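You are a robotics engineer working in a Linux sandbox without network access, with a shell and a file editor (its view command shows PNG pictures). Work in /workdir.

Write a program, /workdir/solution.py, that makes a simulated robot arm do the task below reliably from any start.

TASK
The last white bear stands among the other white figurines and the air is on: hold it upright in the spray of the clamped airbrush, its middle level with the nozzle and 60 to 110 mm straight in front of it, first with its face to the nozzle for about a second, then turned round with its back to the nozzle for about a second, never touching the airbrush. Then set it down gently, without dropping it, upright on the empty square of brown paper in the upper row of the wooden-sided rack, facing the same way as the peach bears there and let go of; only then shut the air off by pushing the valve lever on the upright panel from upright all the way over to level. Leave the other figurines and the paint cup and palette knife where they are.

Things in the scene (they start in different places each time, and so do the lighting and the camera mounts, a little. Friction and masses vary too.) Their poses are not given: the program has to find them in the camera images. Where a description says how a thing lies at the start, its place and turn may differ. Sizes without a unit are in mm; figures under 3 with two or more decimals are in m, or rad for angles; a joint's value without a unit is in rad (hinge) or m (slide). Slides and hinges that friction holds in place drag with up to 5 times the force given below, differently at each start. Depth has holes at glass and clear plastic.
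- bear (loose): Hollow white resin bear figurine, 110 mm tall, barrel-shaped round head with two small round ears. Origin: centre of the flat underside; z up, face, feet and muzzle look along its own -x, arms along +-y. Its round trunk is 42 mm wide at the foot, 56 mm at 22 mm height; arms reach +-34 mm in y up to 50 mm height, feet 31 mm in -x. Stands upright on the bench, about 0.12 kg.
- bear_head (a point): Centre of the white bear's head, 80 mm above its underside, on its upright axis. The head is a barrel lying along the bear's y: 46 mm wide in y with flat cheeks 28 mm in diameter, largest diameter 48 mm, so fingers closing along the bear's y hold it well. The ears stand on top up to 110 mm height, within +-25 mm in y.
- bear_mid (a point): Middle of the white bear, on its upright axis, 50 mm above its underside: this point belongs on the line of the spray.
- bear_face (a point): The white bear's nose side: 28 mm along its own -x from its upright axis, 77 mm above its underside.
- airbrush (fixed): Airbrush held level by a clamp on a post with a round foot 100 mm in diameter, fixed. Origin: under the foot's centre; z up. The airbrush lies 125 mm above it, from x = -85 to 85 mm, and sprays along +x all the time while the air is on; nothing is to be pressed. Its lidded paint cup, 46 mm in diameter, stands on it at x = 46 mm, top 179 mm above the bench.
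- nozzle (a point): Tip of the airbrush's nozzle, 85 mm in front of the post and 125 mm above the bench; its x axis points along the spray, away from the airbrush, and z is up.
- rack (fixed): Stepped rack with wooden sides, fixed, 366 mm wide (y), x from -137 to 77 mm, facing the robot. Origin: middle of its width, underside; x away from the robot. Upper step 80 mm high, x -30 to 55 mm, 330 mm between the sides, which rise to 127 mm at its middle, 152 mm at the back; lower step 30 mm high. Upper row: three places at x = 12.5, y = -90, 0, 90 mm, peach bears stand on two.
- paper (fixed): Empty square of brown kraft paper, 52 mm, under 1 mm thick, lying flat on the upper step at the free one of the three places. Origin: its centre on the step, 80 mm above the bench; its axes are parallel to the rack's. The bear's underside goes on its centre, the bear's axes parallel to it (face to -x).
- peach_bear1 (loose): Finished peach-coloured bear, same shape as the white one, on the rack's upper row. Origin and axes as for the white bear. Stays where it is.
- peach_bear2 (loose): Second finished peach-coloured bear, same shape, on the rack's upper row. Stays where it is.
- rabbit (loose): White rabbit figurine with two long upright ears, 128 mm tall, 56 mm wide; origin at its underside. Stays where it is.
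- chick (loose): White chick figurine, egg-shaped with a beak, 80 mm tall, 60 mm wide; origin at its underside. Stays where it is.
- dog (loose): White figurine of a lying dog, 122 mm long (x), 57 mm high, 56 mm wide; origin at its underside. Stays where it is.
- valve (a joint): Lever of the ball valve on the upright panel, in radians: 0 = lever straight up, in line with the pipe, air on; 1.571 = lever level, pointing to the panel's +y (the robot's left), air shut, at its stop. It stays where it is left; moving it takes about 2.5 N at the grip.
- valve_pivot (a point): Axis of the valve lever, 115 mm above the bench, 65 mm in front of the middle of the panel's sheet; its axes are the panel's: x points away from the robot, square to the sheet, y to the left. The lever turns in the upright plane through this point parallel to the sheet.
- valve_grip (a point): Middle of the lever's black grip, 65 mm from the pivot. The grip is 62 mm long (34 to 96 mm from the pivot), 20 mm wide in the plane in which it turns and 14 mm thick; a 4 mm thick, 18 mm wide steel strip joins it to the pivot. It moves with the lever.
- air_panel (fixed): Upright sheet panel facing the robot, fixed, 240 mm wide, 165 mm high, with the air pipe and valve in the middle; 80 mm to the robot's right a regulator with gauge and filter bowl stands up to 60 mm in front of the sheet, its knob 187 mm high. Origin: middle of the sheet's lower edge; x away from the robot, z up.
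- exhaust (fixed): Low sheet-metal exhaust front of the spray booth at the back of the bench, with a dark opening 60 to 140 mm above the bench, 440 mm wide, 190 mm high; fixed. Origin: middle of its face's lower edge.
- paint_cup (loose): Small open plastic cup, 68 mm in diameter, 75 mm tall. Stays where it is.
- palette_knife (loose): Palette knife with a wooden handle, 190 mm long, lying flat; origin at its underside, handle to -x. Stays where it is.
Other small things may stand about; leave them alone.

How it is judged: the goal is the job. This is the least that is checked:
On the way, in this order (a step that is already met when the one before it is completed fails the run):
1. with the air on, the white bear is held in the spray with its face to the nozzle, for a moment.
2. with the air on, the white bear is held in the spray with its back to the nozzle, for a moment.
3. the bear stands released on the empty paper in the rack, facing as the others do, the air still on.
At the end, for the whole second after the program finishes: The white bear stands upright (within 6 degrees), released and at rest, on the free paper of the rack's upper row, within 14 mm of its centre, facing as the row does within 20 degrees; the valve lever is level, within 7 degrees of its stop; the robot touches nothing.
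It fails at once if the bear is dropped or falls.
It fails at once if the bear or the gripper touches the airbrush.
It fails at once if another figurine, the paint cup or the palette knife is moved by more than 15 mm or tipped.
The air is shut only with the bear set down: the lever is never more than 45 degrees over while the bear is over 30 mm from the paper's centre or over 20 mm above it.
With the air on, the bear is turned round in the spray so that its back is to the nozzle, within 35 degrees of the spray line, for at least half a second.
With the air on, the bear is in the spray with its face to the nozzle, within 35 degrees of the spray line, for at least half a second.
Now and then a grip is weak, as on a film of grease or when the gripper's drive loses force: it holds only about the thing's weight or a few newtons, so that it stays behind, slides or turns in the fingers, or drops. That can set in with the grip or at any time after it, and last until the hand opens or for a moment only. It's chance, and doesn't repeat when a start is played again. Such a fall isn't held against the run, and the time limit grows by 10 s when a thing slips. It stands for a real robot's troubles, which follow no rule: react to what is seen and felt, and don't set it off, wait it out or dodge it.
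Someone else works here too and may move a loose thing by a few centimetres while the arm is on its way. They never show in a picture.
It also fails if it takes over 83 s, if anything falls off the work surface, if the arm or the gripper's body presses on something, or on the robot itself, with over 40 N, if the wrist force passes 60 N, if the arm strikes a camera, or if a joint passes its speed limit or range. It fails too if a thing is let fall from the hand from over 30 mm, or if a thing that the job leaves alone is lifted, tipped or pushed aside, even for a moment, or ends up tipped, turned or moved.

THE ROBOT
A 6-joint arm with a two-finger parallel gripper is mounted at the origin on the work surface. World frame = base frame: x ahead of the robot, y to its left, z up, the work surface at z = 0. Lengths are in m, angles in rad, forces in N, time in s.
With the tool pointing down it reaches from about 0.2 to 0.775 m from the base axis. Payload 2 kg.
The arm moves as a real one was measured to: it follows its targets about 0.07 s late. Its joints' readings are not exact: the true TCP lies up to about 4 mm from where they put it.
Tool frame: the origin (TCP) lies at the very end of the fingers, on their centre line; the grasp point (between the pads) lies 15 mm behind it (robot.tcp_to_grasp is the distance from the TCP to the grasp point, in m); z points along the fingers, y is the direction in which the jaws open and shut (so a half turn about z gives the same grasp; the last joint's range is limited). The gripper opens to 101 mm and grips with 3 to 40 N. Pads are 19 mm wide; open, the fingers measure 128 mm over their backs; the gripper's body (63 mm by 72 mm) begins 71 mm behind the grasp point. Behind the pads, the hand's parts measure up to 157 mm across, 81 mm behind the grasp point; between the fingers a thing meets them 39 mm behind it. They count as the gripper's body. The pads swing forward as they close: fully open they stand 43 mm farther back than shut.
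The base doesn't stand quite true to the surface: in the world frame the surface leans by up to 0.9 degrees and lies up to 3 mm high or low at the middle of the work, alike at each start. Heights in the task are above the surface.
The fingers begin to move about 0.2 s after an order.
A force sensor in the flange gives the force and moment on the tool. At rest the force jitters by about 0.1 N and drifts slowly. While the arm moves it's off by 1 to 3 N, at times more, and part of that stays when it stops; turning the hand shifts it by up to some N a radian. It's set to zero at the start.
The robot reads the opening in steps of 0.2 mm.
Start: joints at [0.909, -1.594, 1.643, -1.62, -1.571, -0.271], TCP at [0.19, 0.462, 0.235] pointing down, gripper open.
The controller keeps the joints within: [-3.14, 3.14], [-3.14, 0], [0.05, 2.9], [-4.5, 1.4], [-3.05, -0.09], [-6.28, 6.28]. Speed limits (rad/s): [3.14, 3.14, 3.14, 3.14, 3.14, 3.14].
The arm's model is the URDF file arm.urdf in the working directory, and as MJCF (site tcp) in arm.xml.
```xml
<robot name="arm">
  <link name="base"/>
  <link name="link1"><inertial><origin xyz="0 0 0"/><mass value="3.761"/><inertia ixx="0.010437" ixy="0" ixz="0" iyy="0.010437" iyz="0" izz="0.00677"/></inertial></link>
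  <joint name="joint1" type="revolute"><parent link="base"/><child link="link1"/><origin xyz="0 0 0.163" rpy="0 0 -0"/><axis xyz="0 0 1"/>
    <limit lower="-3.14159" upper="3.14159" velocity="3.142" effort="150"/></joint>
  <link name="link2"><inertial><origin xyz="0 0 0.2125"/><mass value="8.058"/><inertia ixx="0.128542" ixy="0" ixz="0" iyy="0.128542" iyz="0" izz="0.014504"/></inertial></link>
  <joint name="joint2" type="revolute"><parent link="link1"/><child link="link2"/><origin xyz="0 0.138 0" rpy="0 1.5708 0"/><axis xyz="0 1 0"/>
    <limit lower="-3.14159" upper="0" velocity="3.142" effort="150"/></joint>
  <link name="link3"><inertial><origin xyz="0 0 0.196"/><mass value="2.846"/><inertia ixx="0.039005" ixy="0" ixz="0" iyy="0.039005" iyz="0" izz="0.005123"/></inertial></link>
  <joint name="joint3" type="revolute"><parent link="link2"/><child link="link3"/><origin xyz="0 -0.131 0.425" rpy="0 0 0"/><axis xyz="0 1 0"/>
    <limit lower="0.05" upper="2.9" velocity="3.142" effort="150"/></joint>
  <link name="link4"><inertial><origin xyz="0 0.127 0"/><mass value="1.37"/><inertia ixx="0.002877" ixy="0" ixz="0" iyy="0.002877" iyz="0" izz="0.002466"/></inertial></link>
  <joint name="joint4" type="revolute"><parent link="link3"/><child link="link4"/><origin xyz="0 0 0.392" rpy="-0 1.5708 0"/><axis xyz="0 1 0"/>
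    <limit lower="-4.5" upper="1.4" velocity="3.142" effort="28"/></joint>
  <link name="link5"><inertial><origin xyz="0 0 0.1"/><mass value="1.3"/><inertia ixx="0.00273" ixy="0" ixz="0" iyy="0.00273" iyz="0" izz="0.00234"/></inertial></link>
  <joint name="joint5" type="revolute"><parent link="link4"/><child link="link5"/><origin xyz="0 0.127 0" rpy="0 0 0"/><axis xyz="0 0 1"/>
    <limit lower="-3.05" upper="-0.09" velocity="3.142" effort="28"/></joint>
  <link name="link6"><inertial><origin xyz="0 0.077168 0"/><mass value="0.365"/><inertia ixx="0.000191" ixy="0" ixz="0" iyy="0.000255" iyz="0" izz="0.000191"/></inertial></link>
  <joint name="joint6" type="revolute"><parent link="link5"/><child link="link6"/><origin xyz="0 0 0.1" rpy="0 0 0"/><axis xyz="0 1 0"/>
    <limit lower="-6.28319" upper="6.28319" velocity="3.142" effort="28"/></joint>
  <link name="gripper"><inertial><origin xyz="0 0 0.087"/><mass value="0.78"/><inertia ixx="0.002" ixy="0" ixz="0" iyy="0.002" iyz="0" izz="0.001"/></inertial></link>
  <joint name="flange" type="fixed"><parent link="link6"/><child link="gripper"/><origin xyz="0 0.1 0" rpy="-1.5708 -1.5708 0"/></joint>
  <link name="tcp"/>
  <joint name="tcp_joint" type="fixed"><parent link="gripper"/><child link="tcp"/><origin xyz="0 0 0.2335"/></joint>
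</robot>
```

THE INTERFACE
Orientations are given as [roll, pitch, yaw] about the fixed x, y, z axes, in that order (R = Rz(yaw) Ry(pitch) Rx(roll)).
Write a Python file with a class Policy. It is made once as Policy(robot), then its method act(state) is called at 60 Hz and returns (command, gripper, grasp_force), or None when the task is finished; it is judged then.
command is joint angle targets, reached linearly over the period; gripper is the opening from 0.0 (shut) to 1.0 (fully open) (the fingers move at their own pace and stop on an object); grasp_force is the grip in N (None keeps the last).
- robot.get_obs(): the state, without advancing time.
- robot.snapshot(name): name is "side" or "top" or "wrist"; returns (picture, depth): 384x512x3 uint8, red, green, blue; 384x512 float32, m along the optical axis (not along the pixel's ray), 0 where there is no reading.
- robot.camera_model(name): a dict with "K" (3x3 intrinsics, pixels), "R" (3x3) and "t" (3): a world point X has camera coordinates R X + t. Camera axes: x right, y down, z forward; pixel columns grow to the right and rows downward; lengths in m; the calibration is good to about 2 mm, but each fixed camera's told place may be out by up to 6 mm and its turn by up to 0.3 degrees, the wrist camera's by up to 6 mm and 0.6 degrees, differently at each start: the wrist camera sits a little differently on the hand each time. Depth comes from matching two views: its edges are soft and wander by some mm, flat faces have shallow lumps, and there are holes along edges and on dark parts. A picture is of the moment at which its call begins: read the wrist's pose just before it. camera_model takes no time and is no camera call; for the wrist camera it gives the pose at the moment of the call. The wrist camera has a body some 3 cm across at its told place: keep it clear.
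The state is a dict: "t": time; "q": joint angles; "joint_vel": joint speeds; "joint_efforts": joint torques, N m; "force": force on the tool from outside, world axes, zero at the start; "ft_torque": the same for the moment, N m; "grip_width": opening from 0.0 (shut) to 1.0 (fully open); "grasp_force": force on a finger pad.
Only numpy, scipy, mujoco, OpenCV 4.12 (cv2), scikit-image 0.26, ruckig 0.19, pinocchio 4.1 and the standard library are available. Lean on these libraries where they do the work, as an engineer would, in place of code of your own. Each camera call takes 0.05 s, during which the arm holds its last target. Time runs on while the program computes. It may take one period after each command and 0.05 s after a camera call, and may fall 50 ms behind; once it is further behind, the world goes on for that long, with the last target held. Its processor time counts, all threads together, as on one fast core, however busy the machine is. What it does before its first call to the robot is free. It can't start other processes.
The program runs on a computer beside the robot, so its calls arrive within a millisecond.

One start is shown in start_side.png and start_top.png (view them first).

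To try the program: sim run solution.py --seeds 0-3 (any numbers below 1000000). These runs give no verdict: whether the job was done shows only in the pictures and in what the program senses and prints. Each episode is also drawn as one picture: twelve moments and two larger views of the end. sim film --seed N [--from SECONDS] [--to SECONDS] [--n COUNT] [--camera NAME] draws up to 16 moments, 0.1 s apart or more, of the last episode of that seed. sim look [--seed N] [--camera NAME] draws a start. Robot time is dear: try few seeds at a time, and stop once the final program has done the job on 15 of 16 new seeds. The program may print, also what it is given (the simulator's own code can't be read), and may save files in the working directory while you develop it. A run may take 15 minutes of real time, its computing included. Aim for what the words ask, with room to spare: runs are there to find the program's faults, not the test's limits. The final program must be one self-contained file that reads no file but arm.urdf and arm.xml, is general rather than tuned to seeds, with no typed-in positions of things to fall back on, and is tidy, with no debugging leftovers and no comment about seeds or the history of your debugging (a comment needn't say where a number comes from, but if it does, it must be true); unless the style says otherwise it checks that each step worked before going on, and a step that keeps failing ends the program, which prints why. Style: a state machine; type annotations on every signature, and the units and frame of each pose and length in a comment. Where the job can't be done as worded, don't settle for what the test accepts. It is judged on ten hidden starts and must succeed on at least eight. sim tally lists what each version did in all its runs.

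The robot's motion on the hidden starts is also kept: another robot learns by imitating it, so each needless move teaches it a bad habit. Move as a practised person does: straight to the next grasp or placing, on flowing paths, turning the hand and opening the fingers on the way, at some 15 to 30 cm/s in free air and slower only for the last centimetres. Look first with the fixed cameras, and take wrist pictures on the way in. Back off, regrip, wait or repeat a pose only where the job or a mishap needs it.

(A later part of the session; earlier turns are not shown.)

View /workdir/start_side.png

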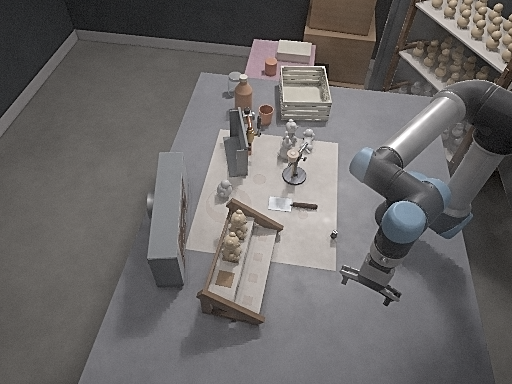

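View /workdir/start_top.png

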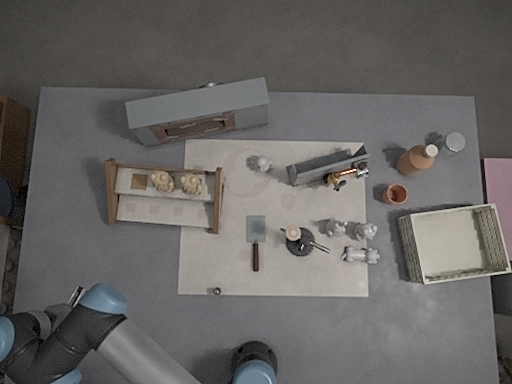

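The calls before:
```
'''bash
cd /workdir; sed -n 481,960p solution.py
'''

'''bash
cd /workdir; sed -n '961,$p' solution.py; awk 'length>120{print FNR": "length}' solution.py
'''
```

```text
        parts = []
        for centre, radii in self.PARTS:
            scaled = (grid - centre) / radii
            size = np.linalg.norm(scaled, axis=-1)
            parts.append(size * (size - 1) / np.linalg.norm(scaled / radii, axis=-1))
        parts[1] = np.maximum(parts[1], grid[..., 1] - 23)  # flat cheeks
        self.distance = np.maximum(np.min(parts, axis=0), -grid[..., 2]) / 1000
        self.normal = np.stack(np.gradient(self.distance, self.CELL), axis=-1)

    def gaps(self, local: Array) -> tuple[Array, Array]:
        """Signed distances (m) from points in the bear frame to the surface, and the normals there."""
        cells = np.clip(np.rint((local - self.CORNER) / self.CELL).astype(int), 0, np.array(self.SHAPE) - 1)
        normal = self.normal[tuple(cells.T)]
        return self.distance[tuple(cells.T)] + np.sum(normal * (local - self.CORNER - cells * self.CELL), axis=1), normal

    def fit(self, points: Array, bear: Array, free: list[int], bands: Iterable[float]) -> Array:
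        """Bear frame refined on the points (m), one robust Gauss-Newton step per band (m) of trust.

        free picks the motions allowed, from shifts along and turns about the bear's x, y, z (0 to 5).
        """
        centre = np.array([0, 0, 0.08])
        for band in bands:
            local = to_local(bear, points)
            gap, normal = self.gaps(local)
            jacobian = np.hstack([normal, np.cross(local - centre, normal) / 0.03])[:, free]
            weighted = jacobian.T / (1 + (gap / band) ** 2) ** 2
            step = np.zeros(6)
            step[free] = np.linalg.solve(weighted @ jacobian + 0.3 * np.eye(len(free)), weighted @ gap)
            change = np.eye(4)
            change[:3, :3] = cv2.Rodrigues(step[3:] / 0.03)[0]
            change[:3, 3] = step[:3] + centre - change[:3, :3] @ centre
            bear = bear @ change
        return bear

    def share(self, points: Array, bear: Array, band: float) -> float:
        """Share of the points (m) that lie within about band (m) of the surface."""
        return float(np.mean(np.exp(-(self.gaps(to_local(bear, points))[0] / band) ** 4)))

    def rank(self, spots: Array, clouds: list[Array]) -> list[Array]:
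        """Bear frames at the spots (world x, y, m), the most bear-like head in the fixed cameras' clouds first."""
        found = []
        for spot in spots:
            score, bears = 0.0, []
            for cloud in clouds:
                head = cloud[(np.linalg.norm(cloud[:, :2] - spot, axis=1) < 0.045) & (cloud[:, 2] > 0.06)]
                if len(head) > 20:
                    bears.append(self.fit(head, frame((*spot, 0)), [0, 1, 2], (0.008, 0.005, 0.004, 0.004)))
                    score += len(head) * self.share(head, bears[-1], 0.004) ** 2
            if bears:
                found.append((score, bears[0]))
        return [bear for _, bear in sorted(found, key=lambda item: -item[0])]

    def around(self, points: Array, bear: Array, count: int) -> Array:
        """About count of the points (m) that lie in the room a bear would take up, its very foot left out."""
        local = to_local(bear, points)
        return thinned(points[(np.hypot(local[:, 0], local[:, 1]) < 0.04) & (np.abs(local[:, 2] - 0.068) < 0.056)], count)

    def matches(self, points: Array, bear: Array) -> bool:
        """Whether wrist-camera points (m) show a bear, head and trunk, at this frame."""
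        near = self.around(points, bear, 1000)
        heights = to_local(bear, near)[:, 2]
        return min(np.sum(heights > 0.065), 3 * np.sum(heights < 0.055)) > 90 and self.share(near, bear, 0.0025) > 0.78

    def track(self, points: Array, bear: Array, free: list[int]) -> Array | None:
        """The bear's frame, if wrist-camera points (m) show it close to the given one; it may tilt if nothing else fits."""
        for bands in ((0.008, 0.005, 0.003), (0.003, 0.002, 0.002, 0.0015)):
            bear = self.fit(self.around(points, bear, 700), bear, free, bands)
        if self.matches(points, bear):
            return bear
        return None if free is LOOSE else self.track(points, bear, LOOSE)

    def search(self, points: Array, foot: Array) -> Array | None:
        """Frame of a bear that stands, turned any way, within 9 cm of foot (world, m) in wrist-camera points."""
        tops = points[within(points - foot, (-0.09, -0.09, 0.085), (0.09, 0.09, 0.128))]
        for _ in range(3):
            if len(tops) < 60:
                break
            centre = tops[np.argmin(np.linalg.norm(tops[:, :2] - foot[:2], axis=1))]
            for _ in range(4):
                head = np.linalg.norm(tops[:, :2] - centre[:2], axis=1) < 0.032
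                centre = tops[head].mean(axis=0)
            origin = (*centre[:2], np.percentile(tops[head, 2], 98) - BEAR_TOP)
            sample = self.around(points, frame(origin), 350)
            fits = [self.fit(sample, frame(origin, yaw), STANDING, (0.005, 0.004, 0.003, 0.002, 0.002))
                    for yaw in np.arange(8) * np.pi / 4]
            bear = self.track(points, max(fits, key=lambda fit: self.share(sample, fit, 0.002)), STANDING)
            if bear is not None:
                return bear
            tops = tops[~head]
        return None

    def search_fallen(self, points: Array, cluster: Array) -> Array | None:
        """Frame of a bear that lies on its side, back or face where a cluster of the wrist-camera points (m) is."""
        centre = np.median(cluster, axis=0)
        for _ in range(3):
            sample = thinned(points[(np.linalg.norm(points - centre, axis=1) < 0.065) & (np.abs(points[:, 2] - centre[2]) < 0.024)], 200)
            centre = sample.mean(axis=0)
        fits = []
        for heading in np.arange(8) * np.pi / 4:
            for roll in np.arange(6) * np.pi / 3:
                bear = frame(centre - [0, 0, 0.018])
                bear[:3, :3] = Rotation.from_euler("ZYZ", [heading, np.pi / 2, roll]).as_matrix()
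                fits.append(self.fit(sample, bear @ frame(-BEAR_MID), LOOSE, (0.012, 0.008, 0.006, 0.004, 0.003, 0.002, 0.002)))
        return self.track(points, max(fits, key=lambda fit: self.share(sample, fit, 0.002)), LOOSE)


def measure_airbrush(points: Array, guess: Array) -> Array | None:
    """The airbrush's frame from its lid and tail in wrist-camera points (m) near the guessed frame."""
    local = to_local(guess, points)
    lid = points[within(local - LID, (-0.04, -0.04, -0.018), (0.04, 0.04, 0.018))]
    tail = points[within(local, (-0.08, -0.022, 0.12), (-0.035, 0.022, 0.145))]
    if len(lid) < 100 or len(tail) < 15:
        return None
    level = np.median(lid[:, 2])
    centre, radius = cv2.minEnclosingCircle(lid[np.abs(lid[:, 2] - level) < 0.003, :2].astype(np.float32) * 1000)
    ahead = np.array(centre) / 1000 - tail[:, :2].mean(axis=0)
    airbrush = frame((*np.array(centre) / 1000, level), np.arctan2(ahead[1], ahead[0])) @ frame(-LID)
    return airbrush if 18 < radius < 27 and abs(wrap(yaw_of(airbrush) - yaw_of(guess))) < 0.2 else None


def measure_paper(view: View, points: Array, guess: Array) -> Array | None:
    """The paper's frame from a wrist picture and its points (m), if the whole square shows near the guessed frame."""
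    step = points[within(to_local(guess, points), (-0.035, -0.04, -0.018), (0.035, 0.04, 0.018))]
    if len(step) < 200:
        return None
    plane = frame((*guess[:2, 3], np.median(step[:, 2])), yaw_of(guess))
    half = 55  # the step is resampled in 1 mm cells this far round the guess; columns along x, rows along y
    rows, cols = np.indices((2 * half + 1,) * 2) - half
    grid = to_world(plane, np.dstack([cols, rows, 0 * rows]) / 1000)
    pixels = view.pixels(grid).astype(np.float32)
    depth = cv2.remap(cv2.medianBlur(view.depth, 3), pixels, None, cv2.INTER_NEAREST)
    level = np.abs(depth - (grid - view.origin) @ view.R[2]) < 0.007
    colour = cv2.GaussianBlur(cv2.remap(view.rgb, pixels, None, cv2.INTER_LINEAR), (3, 3), 0)
    saturation = cv2.cvtColor(colour, cv2.COLOR_RGB2HSV)[..., 1]
    threshold = cv2.threshold(saturation[level], 0, 1, cv2.THRESH_OTSU)[0]
    brown = cv2.morphologyEx((level & (saturation > threshold)).astype(np.uint8), cv2.MORPH_OPEN, np.ones((7, 7)))
    for outline in cv2.findContours(brown, cv2.RETR_EXTERNAL, cv2.CHAIN_APPROX_NONE)[0]:
        (x, y), sides, degrees = cv2.minAreaRect(outline)
        if np.abs(np.array(sides) / 1000 - PAPER_SIDE).max() < 0.005 and cv2.contourArea(outline) > 0.8 * np.prod(sides):
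            return plane @ frame(((x - half) / 1000, (y - half) / 1000, 0), np.radians((degrees + 45) % 90 - 45))
    return None


def measure_panel(points: Array, guess: Array) -> Array | None:
    """The panel's frame from its sheet and upright lever in wrist-camera points (m) near the guessed frame."""
    local = to_local(guess, points)
    tip = points[within(local - PIVOT, (-0.022, -0.035, 0.07), (0.022, 0.035, 0.12))]
    sheet = points[within(local, (-0.018, -0.05, 0.04), (0.02, 0.105, 0.145))]
    if len(tip) < 40 or len(sheet) < 200:
        return None
    dx, dy = cv2.fitLine(thinned(sheet, 500)[:, :2].astype(np.float32) * 1000, cv2.DIST_L1, 0, 0.1, 0.01)[:2, 0]
    yaw = float(np.arctan(-dx / dy))
    end = tip[tip[:, 2] > np.percentile(tip[:, 2], 97) - 0.003]
    middle = to_local(frame(end[0], yaw), end)
    centre = to_world(frame(end[0], yaw), np.percentile(middle, [5, 95], axis=0).mean(axis=0))
    panel = frame((*centre[:2], np.median(end[:, 2]) - LEVER_LENGTH), yaw) @ frame(-PIVOT)
    return panel if abs(yaw - yaw_of(guess)) < 0.15 and abs(panel[2, 3] - guess[2, 3]) < 0.015 else None


def measure_lever(points: Array, panel: Array) -> float | None:
    """The lever's angle from upright, read off the grip's trailing side in wrist-camera points (m)."""
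    local = to_local(panel, points) - PIVOT
    radius = np.hypot(local[:, 1], local[:, 2])
    grip = within(local, (-0.009, -0.02, -0.014), (0.009, 0.1, 0.1)) & (radius > 0.045) & (radius < 0.09)
    if grip.sum() < 30:
        return None
    return float(np.percentile(np.arctan2(local[grip, 1], local[grip, 2]) + np.arcsin(LEVER_HALF / radius[grip]), 25))


# ---------------------------------------------------------------- routes

def hand_parts(width: float, held: Array | None) -> Array:
    """The undersides of the hand at this finger gap (m), and of what it holds, as discs: tool x, y, z and radius (m)."""
    parts = [[0, side * (width / 2 + 0.007), -0.005, 0.012] for side in (1, -1)]     # fingertips
    parts += [[0, side * (width / 2 + 0.014), -0.058, 0.016] for side in (1, -1)]    # knuckles
    parts += [[x, y, -0.086, 0.021] for x in (0.013, -0.013) for y in (0.017, -0.017)]  # body
    parts += [[0, 0, -0.160, 0.042], [*CAMERA + [0, 0, 0.015], 0.020]]
    if held is not None:
        parts += [[*centre, BEAR_RADIUS] for centre in to_world(held, np.array([[0, 0, 0], BEAR_MID]))]
    return np.array(parts)


def round_head(bear: Array, yaw: float, pitch: float) -> Array:
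    """Pose at this yaw and pitch with the pads centred on the bear's head."""
    pose = np.r_[to_world(bear, BEAR_HEAD), MIDDLE_YAW + wrap(yaw - MIDDLE_YAW), pitch]
    return pose + np.r_[GRASP_DEPTH * tool_at(pose)[:3, 2], 0, 0]


def fallen_grasps(bear: Array, slants: Iterable[float]) -> list[Array]:
    """Poses that take a lying bear's head slantwise from beyond the ears; a slant the other way then stands it up."""
    heading = np.arctan2(bear[1, 2], bear[0, 2])
    return [round_head(bear, heading + np.pi * (side < 0), side * slant) for slant in slants for side in (-1, 1)]


def route(start: Array, goal: Array, room: Callable[[Array, Array], Array]) -> list[Leg]:
    """The short, smooth way between two poses that best keeps SPARE room, as a quartic Bezier curve.

    room gives the hand's sideways room (m) along paths of TCP positions (world, m) with their yaws and pitches.
    """
    share = np.linspace(0, 1, 30)
    basis = np.column_stack([4 * share * (1 - share) ** 3, 6 * (share * (1 - share)) ** 2, 4 * share ** 3 * (1 - share)])
    turns = start[3:] + np.outer(np.minimum(share / 0.92, 1), goal[3:] - start[3:])
    span = goal[:3] - start[:3]
    straight = start[:3] + np.outer(share, span)

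    def costs(bends: Array) -> Array:
        """Length (m) plus penalties of the curves with these shifts (m) of their three inner control points."""
        paths = straight + basis @ bends
        lengths = np.linalg.norm(np.diff(paths, axis=1), axis=2)
        lack = np.maximum(1 - room(paths, turns) / SPARE, 0)
        lack += np.maximum(min(start[2], goal[2]) - paths[..., 2], 0) / 0.005  # no sagging
        penalty = 2 * lack ** 2 + 30 * lack ** 5
        cost = np.sum(lengths * (1 + (penalty[:, 1:] + penalty[:, :-1]) / 2), axis=1)
        cost += 1.5 * np.sum(np.diff(bends, axis=1, prepend=0, append=0) ** 2, axis=(1, 2))  # no needless wiggles
        return cost

    # A coarse set of arcs, then rounds of small changes to the best few.
    size = np.clip(np.linalg.norm(span), 0.05, 0.4)
    across = np.array([-span[1], span[0], 0]) / max(np.hypot(*span[:2]), 1e-6)
    shifts = [size * (side * across + [0, 0, up]) for side in (0, 0.15, -0.15, 0.4, -0.4) for up in (0, 0.25, 0.6)]
    bends = np.array([[first, 0.65 * (first + last), last] for first in shifts for last in shifts])
    random = np.random.default_rng(0)
    for spread in (0.2, 0.16, 0.12, 0.08, 0.05, 0.03):
        best = bends[np.argsort(costs(bends))[:5]]
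        bends = np.concatenate([best, np.repeat(best, 20, axis=0) + random.normal(0, spread * size, (100, 3, 3))])
    path = straight + basis @ bends[np.argmin(costs(bends))]
    return [(pose, TRAVEL) for pose in np.hstack([path, turns])]


# ---------------------------------------------------------------- the job

class Policy:
    """State machine; each state is a generator that yields once per period and returns the next state."""

    def __init__(self, robot: Any) -> None:
        cv2.setNumThreads(1)
        self.robot = robot
        self.arm = Arm()
        self.shape = BearShape()
        self.steps = self.run()
        self.phase = State.SURVEY
        self.failures: dict[str, int] = {}

        self.state: dict[str, Any] = {}               # the latest readings
        self.tool = np.eye(4)                         # tool frame by the joints' readings
        self.width = self.opening = STROKE            # measured and ordered finger gap, m
        self.forces: deque[Array] = deque(maxlen=24)  # latest readings, world axes, N
        self.camera_error = np.zeros(3)               # tool frame, m
        self.q: Array                                 # joint targets
        self.motion: Motion

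        self.map: HeightMap
        self.bench = 0.0                              # world z of the bench, m
        self.airbrush = self.rack = self.paper = self.panel = np.eye(4)  # frames, set by the survey
        self.airbrush_seen = self.paper_seen = False  # whether the wrist camera has measured them
        self.lever = 0.0                              # angle from upright

        self.bear = np.eye(4)                         # the bear's frame where it last rested
        self.others: list[Array] = []                 # frames of further things that might be the bear
        self.grip = np.zeros(5)                       # pose in which to grasp it
        self.held: Array | None = None                # the bear's frame in the tool frame while it is held
        self.weak = False                             # whether the present grip has been found weak
        self.parking: Array | None = None             # frame at which to stand it for a new grip
        self.to_spray = [State.SPRAY_FACE, State.SPRAY_BACK]

    def act(self, state: dict[str, Any]) -> tuple[Array, float, float] | None:
        """One control period."""
        self.state = state
        self.tool = self.arm.tool(state["q"])
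        self.width = state["grip_width"] * STROKE
        self.forces.append(np.asarray(state["force"]))
        try:
            next(self.steps)
        except StopIteration:
            return None
        except GiveUp as reason:
            print(f"Giving up: {reason}.")
            return None
        self.q = self.arm.joints(self.motion.step(), self.q)
        return self.q, self.opening / STROKE, GRIP_FORCE

    def run(self) -> Steps:
        """Go through the states until the job is done."""
        handlers = {
            State.SURVEY: self.survey, State.REACH: self.reach, State.DESCEND: self.descend, State.CLOSE: self.close,
            State.SPRAY_FACE: self.spray, State.SPRAY_BACK: self.spray, State.CARRY: self.carry,
            State.SET_DOWN: self.set_down, State.RELEASE: self.release, State.REACH_LEVER: self.reach_lever,
            State.PUSH_LEVER: self.push_lever, State.PARK: self.park, State.FIND_BEAR: self.find_bear}
        self.q = np.array(self.state["q"])
        self.motion = Motion(pose_of(self.tool, self.q[0] - self.q[5]))
        while self.phase is not State.DONE:
            try:
                self.phase = yield from handlers[self.phase]()
            except BearLost:
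                self.failed("the bear slipped out of the fingers")
                below = to_world(self.tool, self.held[:3, 3])
                self.bear = frame((*below[:2], self.paper[2, 3] if self.over_rack(below) else self.bench))
                self.phase = State.FIND_BEAR
            except WeakGrip:
                self.failed("the grip is weak")
                self.weak = True
                self.phase = self.phase if self.phase is State.SET_DOWN else State.PARK
        print("Done: the bear is sprayed and racked, and the air is off.")

    # ------------------------------------------------------------ waiting and sensing

    def failed(self, what: str) -> None:
        """Note a mishap; end the program if it keeps happening."""
        self.failures[what] = self.failures.get(what, 0) + 1
        print(f"{self.state['t']:.1f} s: {what}.")
        if self.failures[what] >= MAX_TRIES:
            raise GiveUp(f"{what}, {MAX_TRIES} times")

    def until(self, condition: Callable[[], bool], timeout: float = np.inf) -> Steps:
        """Let the motion run until the condition holds (True) or timeout (s) passes (False), minding the grip."""
        end = self.state["t"] + timeout
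        while not condition():
            if self.state["t"] >= end:
                return False
            yield
            if self.held is not None and self.width < HELD_WIDTHS[0]:
                raise BearLost
            if self.held is not None and not self.weak and self.state["grasp_force"] < GRIP_FORCE / 2:
                raise WeakGrip
        return True

    def pause(self, time: float) -> Steps:
        """Let time (s) pass."""
        yield from self.until(lambda: False, time)

    def halt(self) -> None:
        """Stop where the arm is now."""
        self.motion.stop_at(pose_of(self.tool, self.motion.command[3]))

    def distance(self, point: Array) -> float:
        """Level distance (m) from the TCP to a world point."""
        return float(np.linalg.norm(self.tool[:2, 3] - point[:2]))

    def over_rack(self, point: Array) -> bool:
        """Whether a world point (m) lies over the rack."""
        return bool(within(to_local(self.rack, point)[:2], (-0.14, -0.2), (0.1, 0.2)))

    def racked(self, bear: Array | None) -> bool:
        """Whether a bear at this frame is sprayed and stands on the paper, facing as the row does."""
        if bear is None or self.to_spray or not self.paper_seen:
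            return False
        error = np.linalg.inv(self.paper) @ bear
        return np.linalg.norm(error[:3, 3]) < 0.009 and abs(yaw_of(error)) < 0.2 and tilt_of(error) < 0.08

    def force(self, newest: int = 3) -> Array:
        """Mean of the newest force readings (world axes, N)."""
        return np.mean(list(self.forces)[-newest:], axis=0)

    def force_rise(self) -> Array:
        """Change of the force (world axes, N) over the last third of a second."""
        return self.force(2) - np.mean(list(self.forces)[:10], axis=0)

    def in_view(self, points: Array, max_range: float, last_row: float) -> bool:
        """Whether world points (m) lie within max_range (m) and in the wrist picture, above last_row (the fingers)."""
        model = self.robot.camera_model("wrist")
        image = (points @ model["R"].T + model["t"]) @ model["K"].T
        inside = within(image[:, :2] / image[:, 2:], (30, 15), (482, last_row))
        return bool(np.all(inside & (image[:, 2] < max_range)))

    def look(self) -> tuple[View, Array, Array]:
        """Take a wrist picture; returns it, its world points (m) other than the hand's, and the white ones above the bench."""
        self.tool = self.arm.tool(self.robot.get_obs()["q"])
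        view = View(self.robot, "wrist", self.tool[:3, :3] @ self.camera_error)
        points, colours = view.cloud(2, 0.01)
        x, y, z = to_local(self.tool, points).T
        body = (np.abs(x) < 0.045) & (np.abs(y) < 0.085) & (z < -0.06)
        fingers = (np.abs(x) < 0.02) & (np.abs(np.abs(y) - self.width / 2 - 0.016) < 0.019) & (z < 0.003)
        scene = ~(body | fingers)
        return view, points[scene], points[scene & is_white(colours) & (points[:, 2] > self.bench + 0.01)]

    def measure_hold(self, white: Array) -> bool:
        """Update the bear's place in the hand from a wrist picture's white points (m); True if it has moved."""
        for slide, swing in ((0, 0), (0.015, 0), (0.005, 0.5), (0.005, -0.5)):
            swung = frame(BEAR_HEAD - [0, 0, slide])
            swung[:3, :3] = Rotation.from_euler("y", swing).as_matrix()
            bear = self.shape.track(white, self.tool @ self.held @ swung @ frame(-BEAR_HEAD), LOOSE)
            if bear is not None:
                change = np.linalg.inv(self.tool @ self.held) @ bear
                self.held = self.held @ change
                return np.linalg.norm(change[:3, 3]) > 0.004 or tilt_of(change) > 0.06 or abs(yaw_of(change)) > 0.1
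        self.failed("the bear is not seen in the fingers")
        return False

    def check_hold(self) -> bool:
        """Look whether the bear has moved in the hand; raises WeakGrip the first time it has."""
        before = self.held
        moved = self.measure_hold(self.look()[2])
        if moved and not self.weak:
            raise WeakGrip
        self.held = self.held if moved else before
        return moved

    # ------------------------------------------------------------ planning

    def room(self, paths: Array, turns: Array, headroom: float = HEADROOM) -> Array:
        """Sideways room (m) of the hand along paths of TCP positions (world, m) with their yaws and pitches.

        Things that come within headroom (m) from below count too.
        """
        parts = hand_parts(min(self.opening, OPENING) if self.held is None else self.width, self.held)
        if self.held is not None and not is_upright(self.bear):
            headroom += BEAR_RADIUS
        turned = Rotation.from_euler("xyz", np.column_stack([np.full(len(turns), np.pi), turns[:, ::-1]])).as_matrix()
        offsets = (turned @ parts[:, :3].T).transpose(0, 2, 1) - [0, 0, self.bench + headroom]
        return (self.map.room_at(paths[..., None, :] + offsets) - parts[:, 3]).min(axis=-1)

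    def slanted_room(self, pose: Array) -> float:
        """Sideways room (m) of the hand and the wrist in a steeply pitched pose; -1 if it cannot be taken."""
        wrist = self.arm.wrist_at(self.motion.command, pose, self.q)
        if wrist is None or np.linalg.norm(wrist - SHOULDER, axis=1).min() < 0.22 or wrist[:, 2].min() < 2 * WRIST_RADIUS:
            return -1.0
        parts = hand_parts(OPENING, None)
        centres = np.vstack([to_world(tool_at(pose), parts[:, :3]) - [0, 0, 0.008], wrist - [0, 0, WRIST_RADIUS]])
        radii = np.r_[parts[:, 3], [WRIST_RADIUS] * len(wrist)]
        if to_world(tool_at(pose), CAMERA)[2] < self.bench + 0.07:
            return -1.0
        return float(np.min(self.map.room_at(centres - [0, 0, self.bench]) - radii))

    def way_to(self, goal: Array, lift: float = 0.0) -> list[Leg]:
        """Legs from the lead pose straight up by lift (m) and on to the goal pose."""
        start = raised(self.motion.lead, lift)
        return [(start, 1.5 * NEAR), *route(start, goal, self.room)]

    def airbrush_outlook(self, goal: Array) -> Array:
        """Pose over the airbrush, for the wrist camera to see it, that is least out of the way to the goal pose."""
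        start, centre = self.motion.lead, self.airbrush[:2, 3] + [0.015, 0]
        span = (goal - start)[:2]
        share = np.clip((centre - start[:2]) @ span / (span @ span), 0, 1)
        pose = start + share * (goal - start)
        aside = pose[:2] - centre
        return np.r_[centre + aside * min(1, 0.03 / np.linalg.norm(aside)), self.bench + 0.24, pose[3], 0]

    def grasp_pose(self, bear: Array) -> Array:
        """Pose with the bear's head between the pads."""
        if is_upright(bear):
            # Pads on the cheeks and the camera on the robot's side; the hand leans only if room is short.
            yaw = yaw_of(bear) + np.pi * (np.cos(yaw_of(bear)) > 0)
            poses = np.array([round_head(bear, yaw, lean) for lean in (0, 0.12, -0.12, 0.24, -0.24, 0.36)])
            room = np.minimum(self.room(poses[:, :3], poses[:, 3:], 0.005), 0.012)
            return poses[np.argmax(room - 0.012 * np.abs(poses[:, 4]))]
        pose = max(fallen_grasps(bear, (0.8, 0.65, 0.5, 0.25, 0)), key=lambda pose: min(self.slanted_room(pose), 0.008))
        if self.slanted_room(pose) < -0.008:
            raise GiveUp("the fallen bear lies where the hand cannot get at it")
        return pose

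    def fallen_parking(self, spots: Array) -> Array:
        """Frame, at one of the spots (world x, y, m), at which to stand up the bear that was picked up lying.

        If the present grip cannot stand it up, it is laid down turned so that the next grip can.
        """
        def effort(place: Array) -> float:
            return float(np.linalg.norm((self.pose_holding(place) - self.motion.lead)[:4] * [1, 1, 0, 0.06]))

        places = [frame((*spot, self.bench), yaw) for spot in spots for yaw in np.arange(12) * np.pi / 6]
        if abs(self.grip[4]) > 0.4:
            for place in sorted(places, key=effort):
                if self.slanted_room(self.pose_holding(place)) > 0.012:
                    return place
        self.failed("the fallen bear has to be turned first")
        lying = frame(-to_world(self.bear, BEAR_MID) * [1, 1, 0] - [0, 0, self.bench]) @ self.bear
        for place in sorted((place @ lying for place in places), key=effort):
            ends = to_world(place, np.array([[0, 0, 0], BEAR_HEAD])) * [1, 1, 0]
            if (self.map.room_at(ends).min() > 0.05 and self.slanted_room(self.pose_holding(place)) > 0.012
                    and self.slanted_room(fallen_grasps(place, (0.8,))[0]) > 0.02):
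                return place
        raise GiveUp("there is no room to stand the fallen bear up")

    def over_grip(self) -> Array:
        """Pose from which the hand comes straight down to the grasp."""
        return raised(self.grip, HOVER if is_upright(self.bear) else 1.6 * HOVER)

    def adopt(self, bear: Array, points: Array | None = None) -> None:
        """Take a new frame for the resting bear, add a wrist picture's points (m) to the map and plan the grasp."""
        if points is not None:
            others = (points[:, 2] > self.bench + 0.04) & (self.shape.gaps(to_local(bear, points))[0] > 0.012)
```

```text
            self.map.insert(points[others] - [0, 0, self.bench])
        if is_upright(bear):
            self.map.clear(bear[:3, 3], bear[2, 3] - self.bench)
        self.map.refresh([(RACK_BLOCKS, self.rack, 0.0), (PANEL_BLOCKS, self.panel, 0.006),
                          (AIRBRUSH_BLOCKS, self.airbrush, 0.008)])
        self.bear = bear
        self.grip = self.grasp_pose(bear)

    def find_near(self, white: Array) -> Array | None:
        """The resting bear's frame, if a wrist picture's white points (m) show it near where it was."""
        if is_upright(self.bear):
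            return self.shape.search(white, self.bear[:3, 3])
        return self.shape.track(white, self.bear, LOOSE)

    def pose_holding(self, bear: Array, near_yaw: float = MIDDLE_YAW) -> Array:
        """Pose that puts the held bear at the given frame, with the yaw that lies nearest near_yaw."""
        return pose_of(bear @ np.linalg.inv(self.held), near_yaw)

    # ------------------------------------------------------------ states

    def survey(self) -> Steps:
        """Find everything with the fixed cameras and calibrate the wrist camera on the fingertips."""
        self.camera_error = wrist_camera_error(View(self.robot, "wrist"), self.tool)
        top = View(self.robot, "top")
        points, white = bench_cloud(top)
        side_white = bench_cloud(View(self.robot, "side"))[1]
        self.map = HeightMap(top, points)
        self.rack = self.map.locate("rack", RACK_BLOCKS, 0.75)
        self.airbrush = self.map.locate("airbrush", AIRBRUSH_BLOCKS, np.pi)
        self.panel = self.map.locate("valve panel", PANEL_BLOCKS, 0.75)

        on_rack = to_local(self.rack, points)
        heights = [np.median(on_rack[within(on_rack[:, :2] - place[:2], (-0.02, -0.02), (0.02, 0.02)), 2]) for place in PLACES]
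        if min(heights) > 0.1:
            raise GiveUp("no place in the rack's upper row is free")
        self.paper = self.rack @ frame(PLACES[int(np.argmin(heights))])

        self.others = self.shape.rank(self.map.peaks(), [white, side_white])
        if not self.others:
            raise GiveUp("no white bear stands on the bench")
        self.adopt(self.others.pop(0))
        yield
        return State.REACH

    def reach(self) -> Steps:
        """Go to above the bear, passing over the airbrush and measuring both on the way."""
        goal = self.over_grip()
        if self.airbrush_seen:
            self.motion.follow(self.way_to(goal))
        else:
            outlook = self.airbrush_outlook(goal)
            self.motion.follow(self.way_to(outlook) + route(outlook, goal, self.room))

        def airbrush_shows() -> bool:
            return not self.airbrush_seen and self.in_view(to_world(self.airbrush, AIRBRUSH_OUTLINE), 0.40, 258)

        def bear_shows() -> bool:
            away = self.distance(self.grip)  # from close by it also shows between the fingers
            return away < 0.17 and self.in_view(to_world(self.bear, BEAR_OUTLINE), 0.5, 235 if away > 0.1 else 290)

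        while True:
            yield from self.until(lambda: self.motion.arrived() or airbrush_shows() or self.airbrush_seen and bear_shows())
            arrived = self.motion.arrived()
            seek_bear = arrived or bear_shows()
            _, points, white = self.look()
            airbrush = None if self.airbrush_seen else measure_airbrush(points, self.airbrush)
            if airbrush is not None:
                self.airbrush, self.airbrush_seen, self.bench = airbrush, True, airbrush[2, 3]
            if self.airbrush_seen or seek_bear:
                self.opening = OPENING
            bear = self.find_near(white) if seek_bear and self.airbrush_seen else None
            if bear is not None:
                yield
                self.adopt(bear, points)
                yield
                self.motion.follow(self.way_to(self.over_grip()))
                return State.DESCEND
            if not arrived:
                yield from self.pause(0.2)
            elif not self.airbrush_seen:
                self.failed("the airbrush is not seen")
                self.motion.follow(self.way_to(np.r_[self.airbrush[:3, 3] + [0.035, 0, 0.275], np.pi, 0]))
            elif self.distance(self.grip) > 0.02:
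                return State.REACH
            else:
                self.failed("the bear is not below the hand")
                if not self.others:
                    return State.FIND_BEAR
                self.adopt(self.others.pop(0), points)
                return State.REACH

    def descend(self) -> Steps:
        """Come down round the head, with a last look just above the ears."""
        self.others = []
        while True:
            self.motion.legs.append((self.grip, NEAR))
            yield from self.until(lambda: len(self.motion.legs) < 2 and self.motion.lead[2] < self.grip[2] + 0.04)
            _, points, white = self.look()
            bear = self.shape.track(white, self.bear, STANDING if is_upright(self.bear) else LOOSE)
            if bear is not None and np.linalg.norm(to_world(bear, BEAR_HEAD) - to_world(self.bear, BEAR_HEAD)) < 0.005:
                break
            self.halt()
            self.failed("the bear is no longer where it was")
            yield
            bear = self.find_near(white)
            if bear is None:
                return State.FIND_BEAR
            self.adopt(bear, points)
            self.motion.follow([(raised(self.grip, HOVER - 0.01), 1.5 * NEAR)])
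        self.grip = pose_of(bear @ np.linalg.inv(self.bear) @ tool_at(self.grip), self.grip[3])
        self.bear = bear
        self.motion.follow([(self.grip, NEAR)])
        yield from self.until(lambda: self.motion.arrived(0.006) or self.force_rise()[2] > 8)
        if self.motion.arrived(0.006):
            return State.CLOSE
        self.halt()
        self.failed("the hand met something on the way down")
        return State.FIND_BEAR

    def close(self) -> Steps:
        """Close the fingers and check that the head is between them."""
        self.opening = 0.0
        yield from self.until(lambda: self.width < HELD_WIDTHS[1] and self.state["grasp_force"] > 0.8 * GRIP_FORCE, 0.8)
        yield from self.pause(0.05)
        if not HELD_WIDTHS[0] < self.width < HELD_WIDTHS[1]:
            self.failed("the fingers did not close on the bear's head")
            return State.FIND_BEAR
        self.held, self.weak, self.parking = np.linalg.inv(self.tool) @ self.bear, False, None
        self.measure_hold(self.look()[2])
        if not is_upright(self.bear):
            return State.PARK
        return self.to_spray[0] if self.to_spray else State.CARRY

    def spray(self) -> Steps:
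        """Hold the bear upright in front of the nozzle, face or back to it, for SPRAY_TIME."""
        facing = np.pi * (self.phase is State.SPRAY_BACK)
        spots = [self.airbrush @ frame(NOZZLE + [reach, 0, 0] - BEAR_MID, facing) for reach in SPRAY_RANGES]
        spot = max(spots, key=lambda spot: min(self.map.room_at(spot[:3, 3] - [0, 0, self.bench + 0.01]), BEAR_RADIUS + 0.02))

        goal = self.pose_holding(spot)
        if np.linalg.norm(to_world(self.tool, self.held[:3, 3]) - spot[:3, 3]) < 0.015:
            turns = np.linspace(self.motion.lead[3] - goal[3], 0, 13)[1:]
            self.motion.follow((self.pose_holding(spot @ frame((0, 0, 0), turn), goal[3] + turn), NEAR) for turn in turns)
        else:
            self.motion.follow(self.way_to(goal, LIFT))
        yield from self.until(self.motion.arrived)
        end = self.state["t"] + SPRAY_TIME - 0.2
        self.check_hold()
        while self.state["t"] < end:
            yield from self.pause(0.2)
            self.check_hold()
        bear = self.tool @ self.held
        if np.linalg.norm(to_world(bear, BEAR_MID) - to_world(spot, BEAR_MID)) > 0.008 or tilt_of(bear) > 0.1:
            self.failed("the bear is not in the spray")
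            return self.phase
        self.to_spray.pop(0)
        return self.to_spray[0] if self.to_spray else State.CARRY

    def carry(self) -> Steps:
        """Take the bear to above the free paper, measuring the paper on the way in."""
        def over_paper() -> Array:
            """Pose over the paper; until that is measured, a little aside so that the bear does not hide it."""
            pose = self.pose_holding(self.paper @ frame((0, 0, RACK_CLEARANCE)))
            aside = 0 if self.paper_seen else 0.02 * (1 + self.failures.get("the paper is not seen", 0))
            return pose - aside * np.array([np.cos(pose[3]), np.sin(pose[3]), 0, 0, 0])

        def paper_shows() -> bool:
            corners = to_world(self.paper, PAPER_OUTLINE)
            rays = to_local(self.tool, corners) - CAMERA
            misses = np.linalg.norm(np.cross(rays, to_world(self.held, BEAR_MID / 2) - CAMERA), axis=1) / np.linalg.norm(rays, axis=1)
            return self.distance(self.paper[:3, 3]) < 0.15 and misses.min() > 0.038 and self.in_view(corners, 0.48, 220)

        resting = np.linalg.norm(to_world(self.tool, self.held[:3, 3]) - self.bear[:3, 3]) < 0.01
        self.motion.follow(self.way_to(over_paper(), LIFT * resting))
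        while not self.paper_seen:
            yield from self.until(lambda: paper_shows() or self.motion.arrived())
            view, points, _ = self.look()
            paper = measure_paper(view, points, self.paper)
            if paper is not None:
                self.paper, self.paper_seen = paper, True
                yield
                self.motion.follow(self.way_to(over_paper()))
            elif self.motion.arrived():
                self.failed("the paper is not seen")
                self.motion.follow([(over_paper(), NEAR)])
                yield from self.until(self.motion.arrived)
            else:
                yield from self.pause(0.15)
        yield from self.until(lambda: not self.motion.legs)
        return State.SET_DOWN

    def set_down(self) -> Steps:
        """Lower the bear onto the paper, or the parking place, and feel for the surface."""
        place = self.paper if self.parking is None else self.parking

        def gap() -> float:
            return to_world(self.tool, self.held[:3, 3])[2] - place[2, 3]

        def lower() -> None:
            pose = self.pose_holding(place, self.motion.lead[3])
            height = self.motion.lead[2] - pose[2]
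            stages = [(max(height - 0.01, 0.035), 2 * NEAR), (0.035, 2 * NEAR), (0.008, NEAR),
                      (-0.002 if self.weak else -0.008, CREEP)]
            self.motion.follow((raised(pose, level), speed) for level, speed in stages if level < max(height, 0))

        def touched() -> bool:
            return self.motion.arrived() or self.force_rise()[2] > (3.0 if gap() < 0.005 else 7.0)

        lower()
        for level in (0.1, 0.07, 0.045, 0.025) if self.weak else (0.07,):
            if gap() > level:
                yield from self.until(lambda: gap() < level or touched())
                if not touched() and self.check_hold():
                    lower()
        yield from self.until(touched)
        self.halt()

        # A bear that gives way in a weak grip is not felt, so the picture decides whether it stands.
        self.measure_hold(self.look()[2])
        bear = self.tool @ self.held
        square = tilt_of(bear) < 0.1 and np.linalg.norm(bear[:2, 3] - place[:2, 3]) < 0.008
        if gap() < 0.004 and square or not is_upright(place):
            return State.RELEASE
        self.failed("the bear did not come down squarely")
        self.motion.follow([(raised(self.motion.lead, 0.012), NEAR),
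                            (raised(self.pose_holding(place, self.motion.lead[3]), 0.015), NEAR)])
        yield from self.until(self.motion.arrived)
        return State.SET_DOWN

    def release(self) -> Steps:
        """Let go and check that the bear stands as it should; a parked bear is then gripped afresh."""
        bear = self.tool @ self.held
        self.bear = frame(bear[:3, 3], yaw_of(bear)) if is_upright(bear) else bear
        self.held, self.opening = None, OPENING
        if not (yield from self.until(lambda: self.width > OPENING - 0.01, 2.0)):
            raise GiveUp("the fingers do not open")
        if self.parking is not None:
            yield from self.pause(0.1)
            bear = self.shape.track(self.look()[2], self.bear, STANDING)
            _, _, _, yaw, lean = self.motion.lead
            if bear is None or not is_upright(bear) or abs(lean) > 0.4:
                return State.FIND_BEAR
            turn = wrap(2 * (yaw_of(bear) - yaw)) / 2
            self.bear, self.grip = bear, pose_of(tool_at(round_head(bear, yaw + turn, lean)), yaw)
            if abs(turn) > 0.2 or self.distance(self.grip) > 0.015:
                return State.FIND_BEAR
            self.motion.follow([(self.grip, NEAR)])
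            yield from self.until(lambda: self.motion.arrived(0.002))
            return State.CLOSE

        start = self.tool[2, 3]
        self.motion.follow([(raised(self.motion.lead, HOVER), 2 * NEAR)])
        yield from self.until(lambda: self.tool[2, 3] > start + 0.005)
        if not self.racked(self.shape.track(self.look()[2], self.bear, STANDING)):
            self.failed("the bear does not stand right on the paper")
            return State.FIND_BEAR
        yield from self.until(lambda: not self.motion.legs)
        return State.REACH_LEVER

    def park(self) -> Steps:
        """Make for the nearest place where a weakly held or fallen bear can be stood up for a new grip."""
        bear = self.tool @ self.held
        if is_upright(self.bear) and np.linalg.norm(bear[:3, 3] - self.bear[:3, 3]) < 0.03:
            self.halt()
            self.parking = frame((*bear[:2, 3], self.bear[2, 3]), yaw_of(bear))
            return State.SET_DOWN
        if is_upright(self.bear) and not self.to_spray and self.over_rack(bear[:3, 3]):
            return State.CARRY

        ahead = tool_at(self.motion.lead) @ self.held
        spots = self.map.free_spots(to_world(ahead, BEAR_HEAD))
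        if is_upright(self.bear):
            self.parking = frame((*spots[0], self.bench), yaw_of(ahead))
            goal = self.pose_holding(self.parking @ frame((0, 0, 0.035)), self.motion.lead[3])
            self.motion.follow(self.way_to(goal))
        else:
            self.parking = self.fallen_parking(spots[:400:40])
            goal = raised(self.pose_holding(self.parking), 0.13)
            self.motion.follow([*self.way_to(np.r_[goal[:4], self.motion.lead[4]], LIFT), (goal, NEAR)])
        yield from self.until(lambda: not self.motion.legs)
        return State.SET_DOWN

    def find_bear(self) -> Steps:
        """After a mishap, open the hand, rise and look for the bear, first close below and then more widely."""
        self.held, self.opening = None, OPENING
        rise = max(self.bear[2, 3] + 0.17 - self.motion.command[2], 0.02)
        self.motion.follow([(raised(self.motion.command, rise), 2 * NEAR)])
        yield from self.until(self.motion.arrived)
        for shift in (None, (-0.06, 0), (-0.18, 0), (0.08, 0)):
            if shift is not None:
                self.motion.follow(self.way_to(np.r_[np.maximum(self.bear[:2, 3] + shift, [0.3, -1]), self.bench + 0.3, np.pi, 0]))
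                yield from self.until(self.motion.arrived)
            yield from self.until(lambda: self.width > OPENING - 0.002, 1.0)
            _, points, white = self.look()
            bear = self.find_near(white)
            for cluster in self.map.newcomers(white - [0, 0, self.bench]):
                if bear is None:
                    foot = np.r_[np.median(white[cluster, :2], axis=0), np.percentile(white[cluster, 2], 99) - BEAR_TOP]
                    standing = foot[2] > self.bench - 0.015
                    bear = self.shape.search(white, foot) if standing else self.shape.search_fallen(white, white[cluster])
            if self.racked(bear):
                return State.REACH_LEVER
            if bear is not None and shift is None and not is_upright(bear):
                self.bear = bear  # it may still be rolling; the next look decides
            elif bear is not None:
                self.adopt(bear, points)
                self.motion.follow(self.way_to(self.over_grip()))
                return State.DESCEND
        raise GiveUp("the bear is nowhere to be seen")

    def lever_pose(self, angle: float, gap: float = 0.0) -> Array:
        """Pose with the shut fingertips' edge gap (m) behind the grip of the lever at this angle."""
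        along, ahead = np.array([0, np.sin(angle), np.cos(angle)]), np.array([0, np.cos(angle), -np.sin(angle)])
        tip = PIVOT + PUSH_RADIUS * along - (LEVER_HALF + gap) * ahead - [0, FINGER_HALF, 0]
        return np.r_[to_world(self.panel, tip), np.pi + yaw_of(self.panel), 0]

    def reach_lever(self) -> Steps:
        """Go to above the lever's far side, shutting the fingers and measuring the panel on the way."""
        self.panel[2, 3] = self.bench
        self.motion.follow(self.way_to(raised(self.lever_pose(0, LEVER_GAP), 0.05)))
        yield from self.until(lambda: self.distance(self.bear[:3, 3]) > 0.06)
        self.opening = 0.0
        outline = to_world(self.panel, PIVOT + [[0, 0, LEVER_LENGTH], [0, 0, 0]])
        while True:
            yield from self.until(lambda: self.motion.arrived() or self.in_view(outline, 0.38, 265))
            panel = measure_panel(self.look()[1], self.panel)
            if panel is not None:
                break
            if self.motion.arrived():
                self.failed("the valve lever is not seen")
            yield from self.pause(0.2)
        self.panel = panel
        self.motion.follow(self.way_to(raised(self.lever_pose(0, LEVER_GAP), 0.05)))
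        yield from self.until(lambda: not self.motion.legs)
        return State.PUSH_LEVER

    def push_lever(self) -> Steps:
        """Push the lever along its arc until the stop is felt, lift off and check that it is level."""
        slow, end = np.pi / 2 - 0.08, np.pi / 2 + 0.14
        self.motion.follow([(self.lever_pose(self.lever, LEVER_GAP), 1.5 * NEAR),
                            *((self.lever_pose(angle), NEAR) for angle in np.linspace(min(self.lever, slow), slow, 16)),
                            (self.lever_pose(end), CREEP)])
        idle = self.force(10)
        level = self.lever_pose(slow)[2]
        yield from self.until(lambda: self.motion.arrived() or np.linalg.norm(self.force() - idle) > 32
                              or self.tool[2, 3] < level and self.force_rise()[2] > 6)
        felt = not self.motion.arrived()
        self.halt()
        self.motion.follow([(raised(self.motion.lead, 0.06), 1.5 * NEAR)])
        yield from self.until(self.motion.arrived)
        angle = measure_lever(self.look()[1], self.panel)
        if angle is not None and angle > np.pi / 2 - (0.09 if felt else 0.04):
            return State.DONE
        self.failed("the lever is not level")
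        self.lever = self.lever if angle is None else max(angle - 0.05, 0.0)
        above = self.lever_pose(self.lever, LEVER_GAP)
        self.motion.follow(self.way_to(above))
        yield from self.until(lambda: not self.motion.legs)
        return State.PUSH_LEVER
44: 128
225: 122
494: 121
536: 122
545: 124
576: 137
583: 128
619: 121
653: 121
681: 121
846: 127
895: 122
993: 127
1022: 123
1098: 126
1103: 122
1130: 134
1251: 131
1260: 122
```

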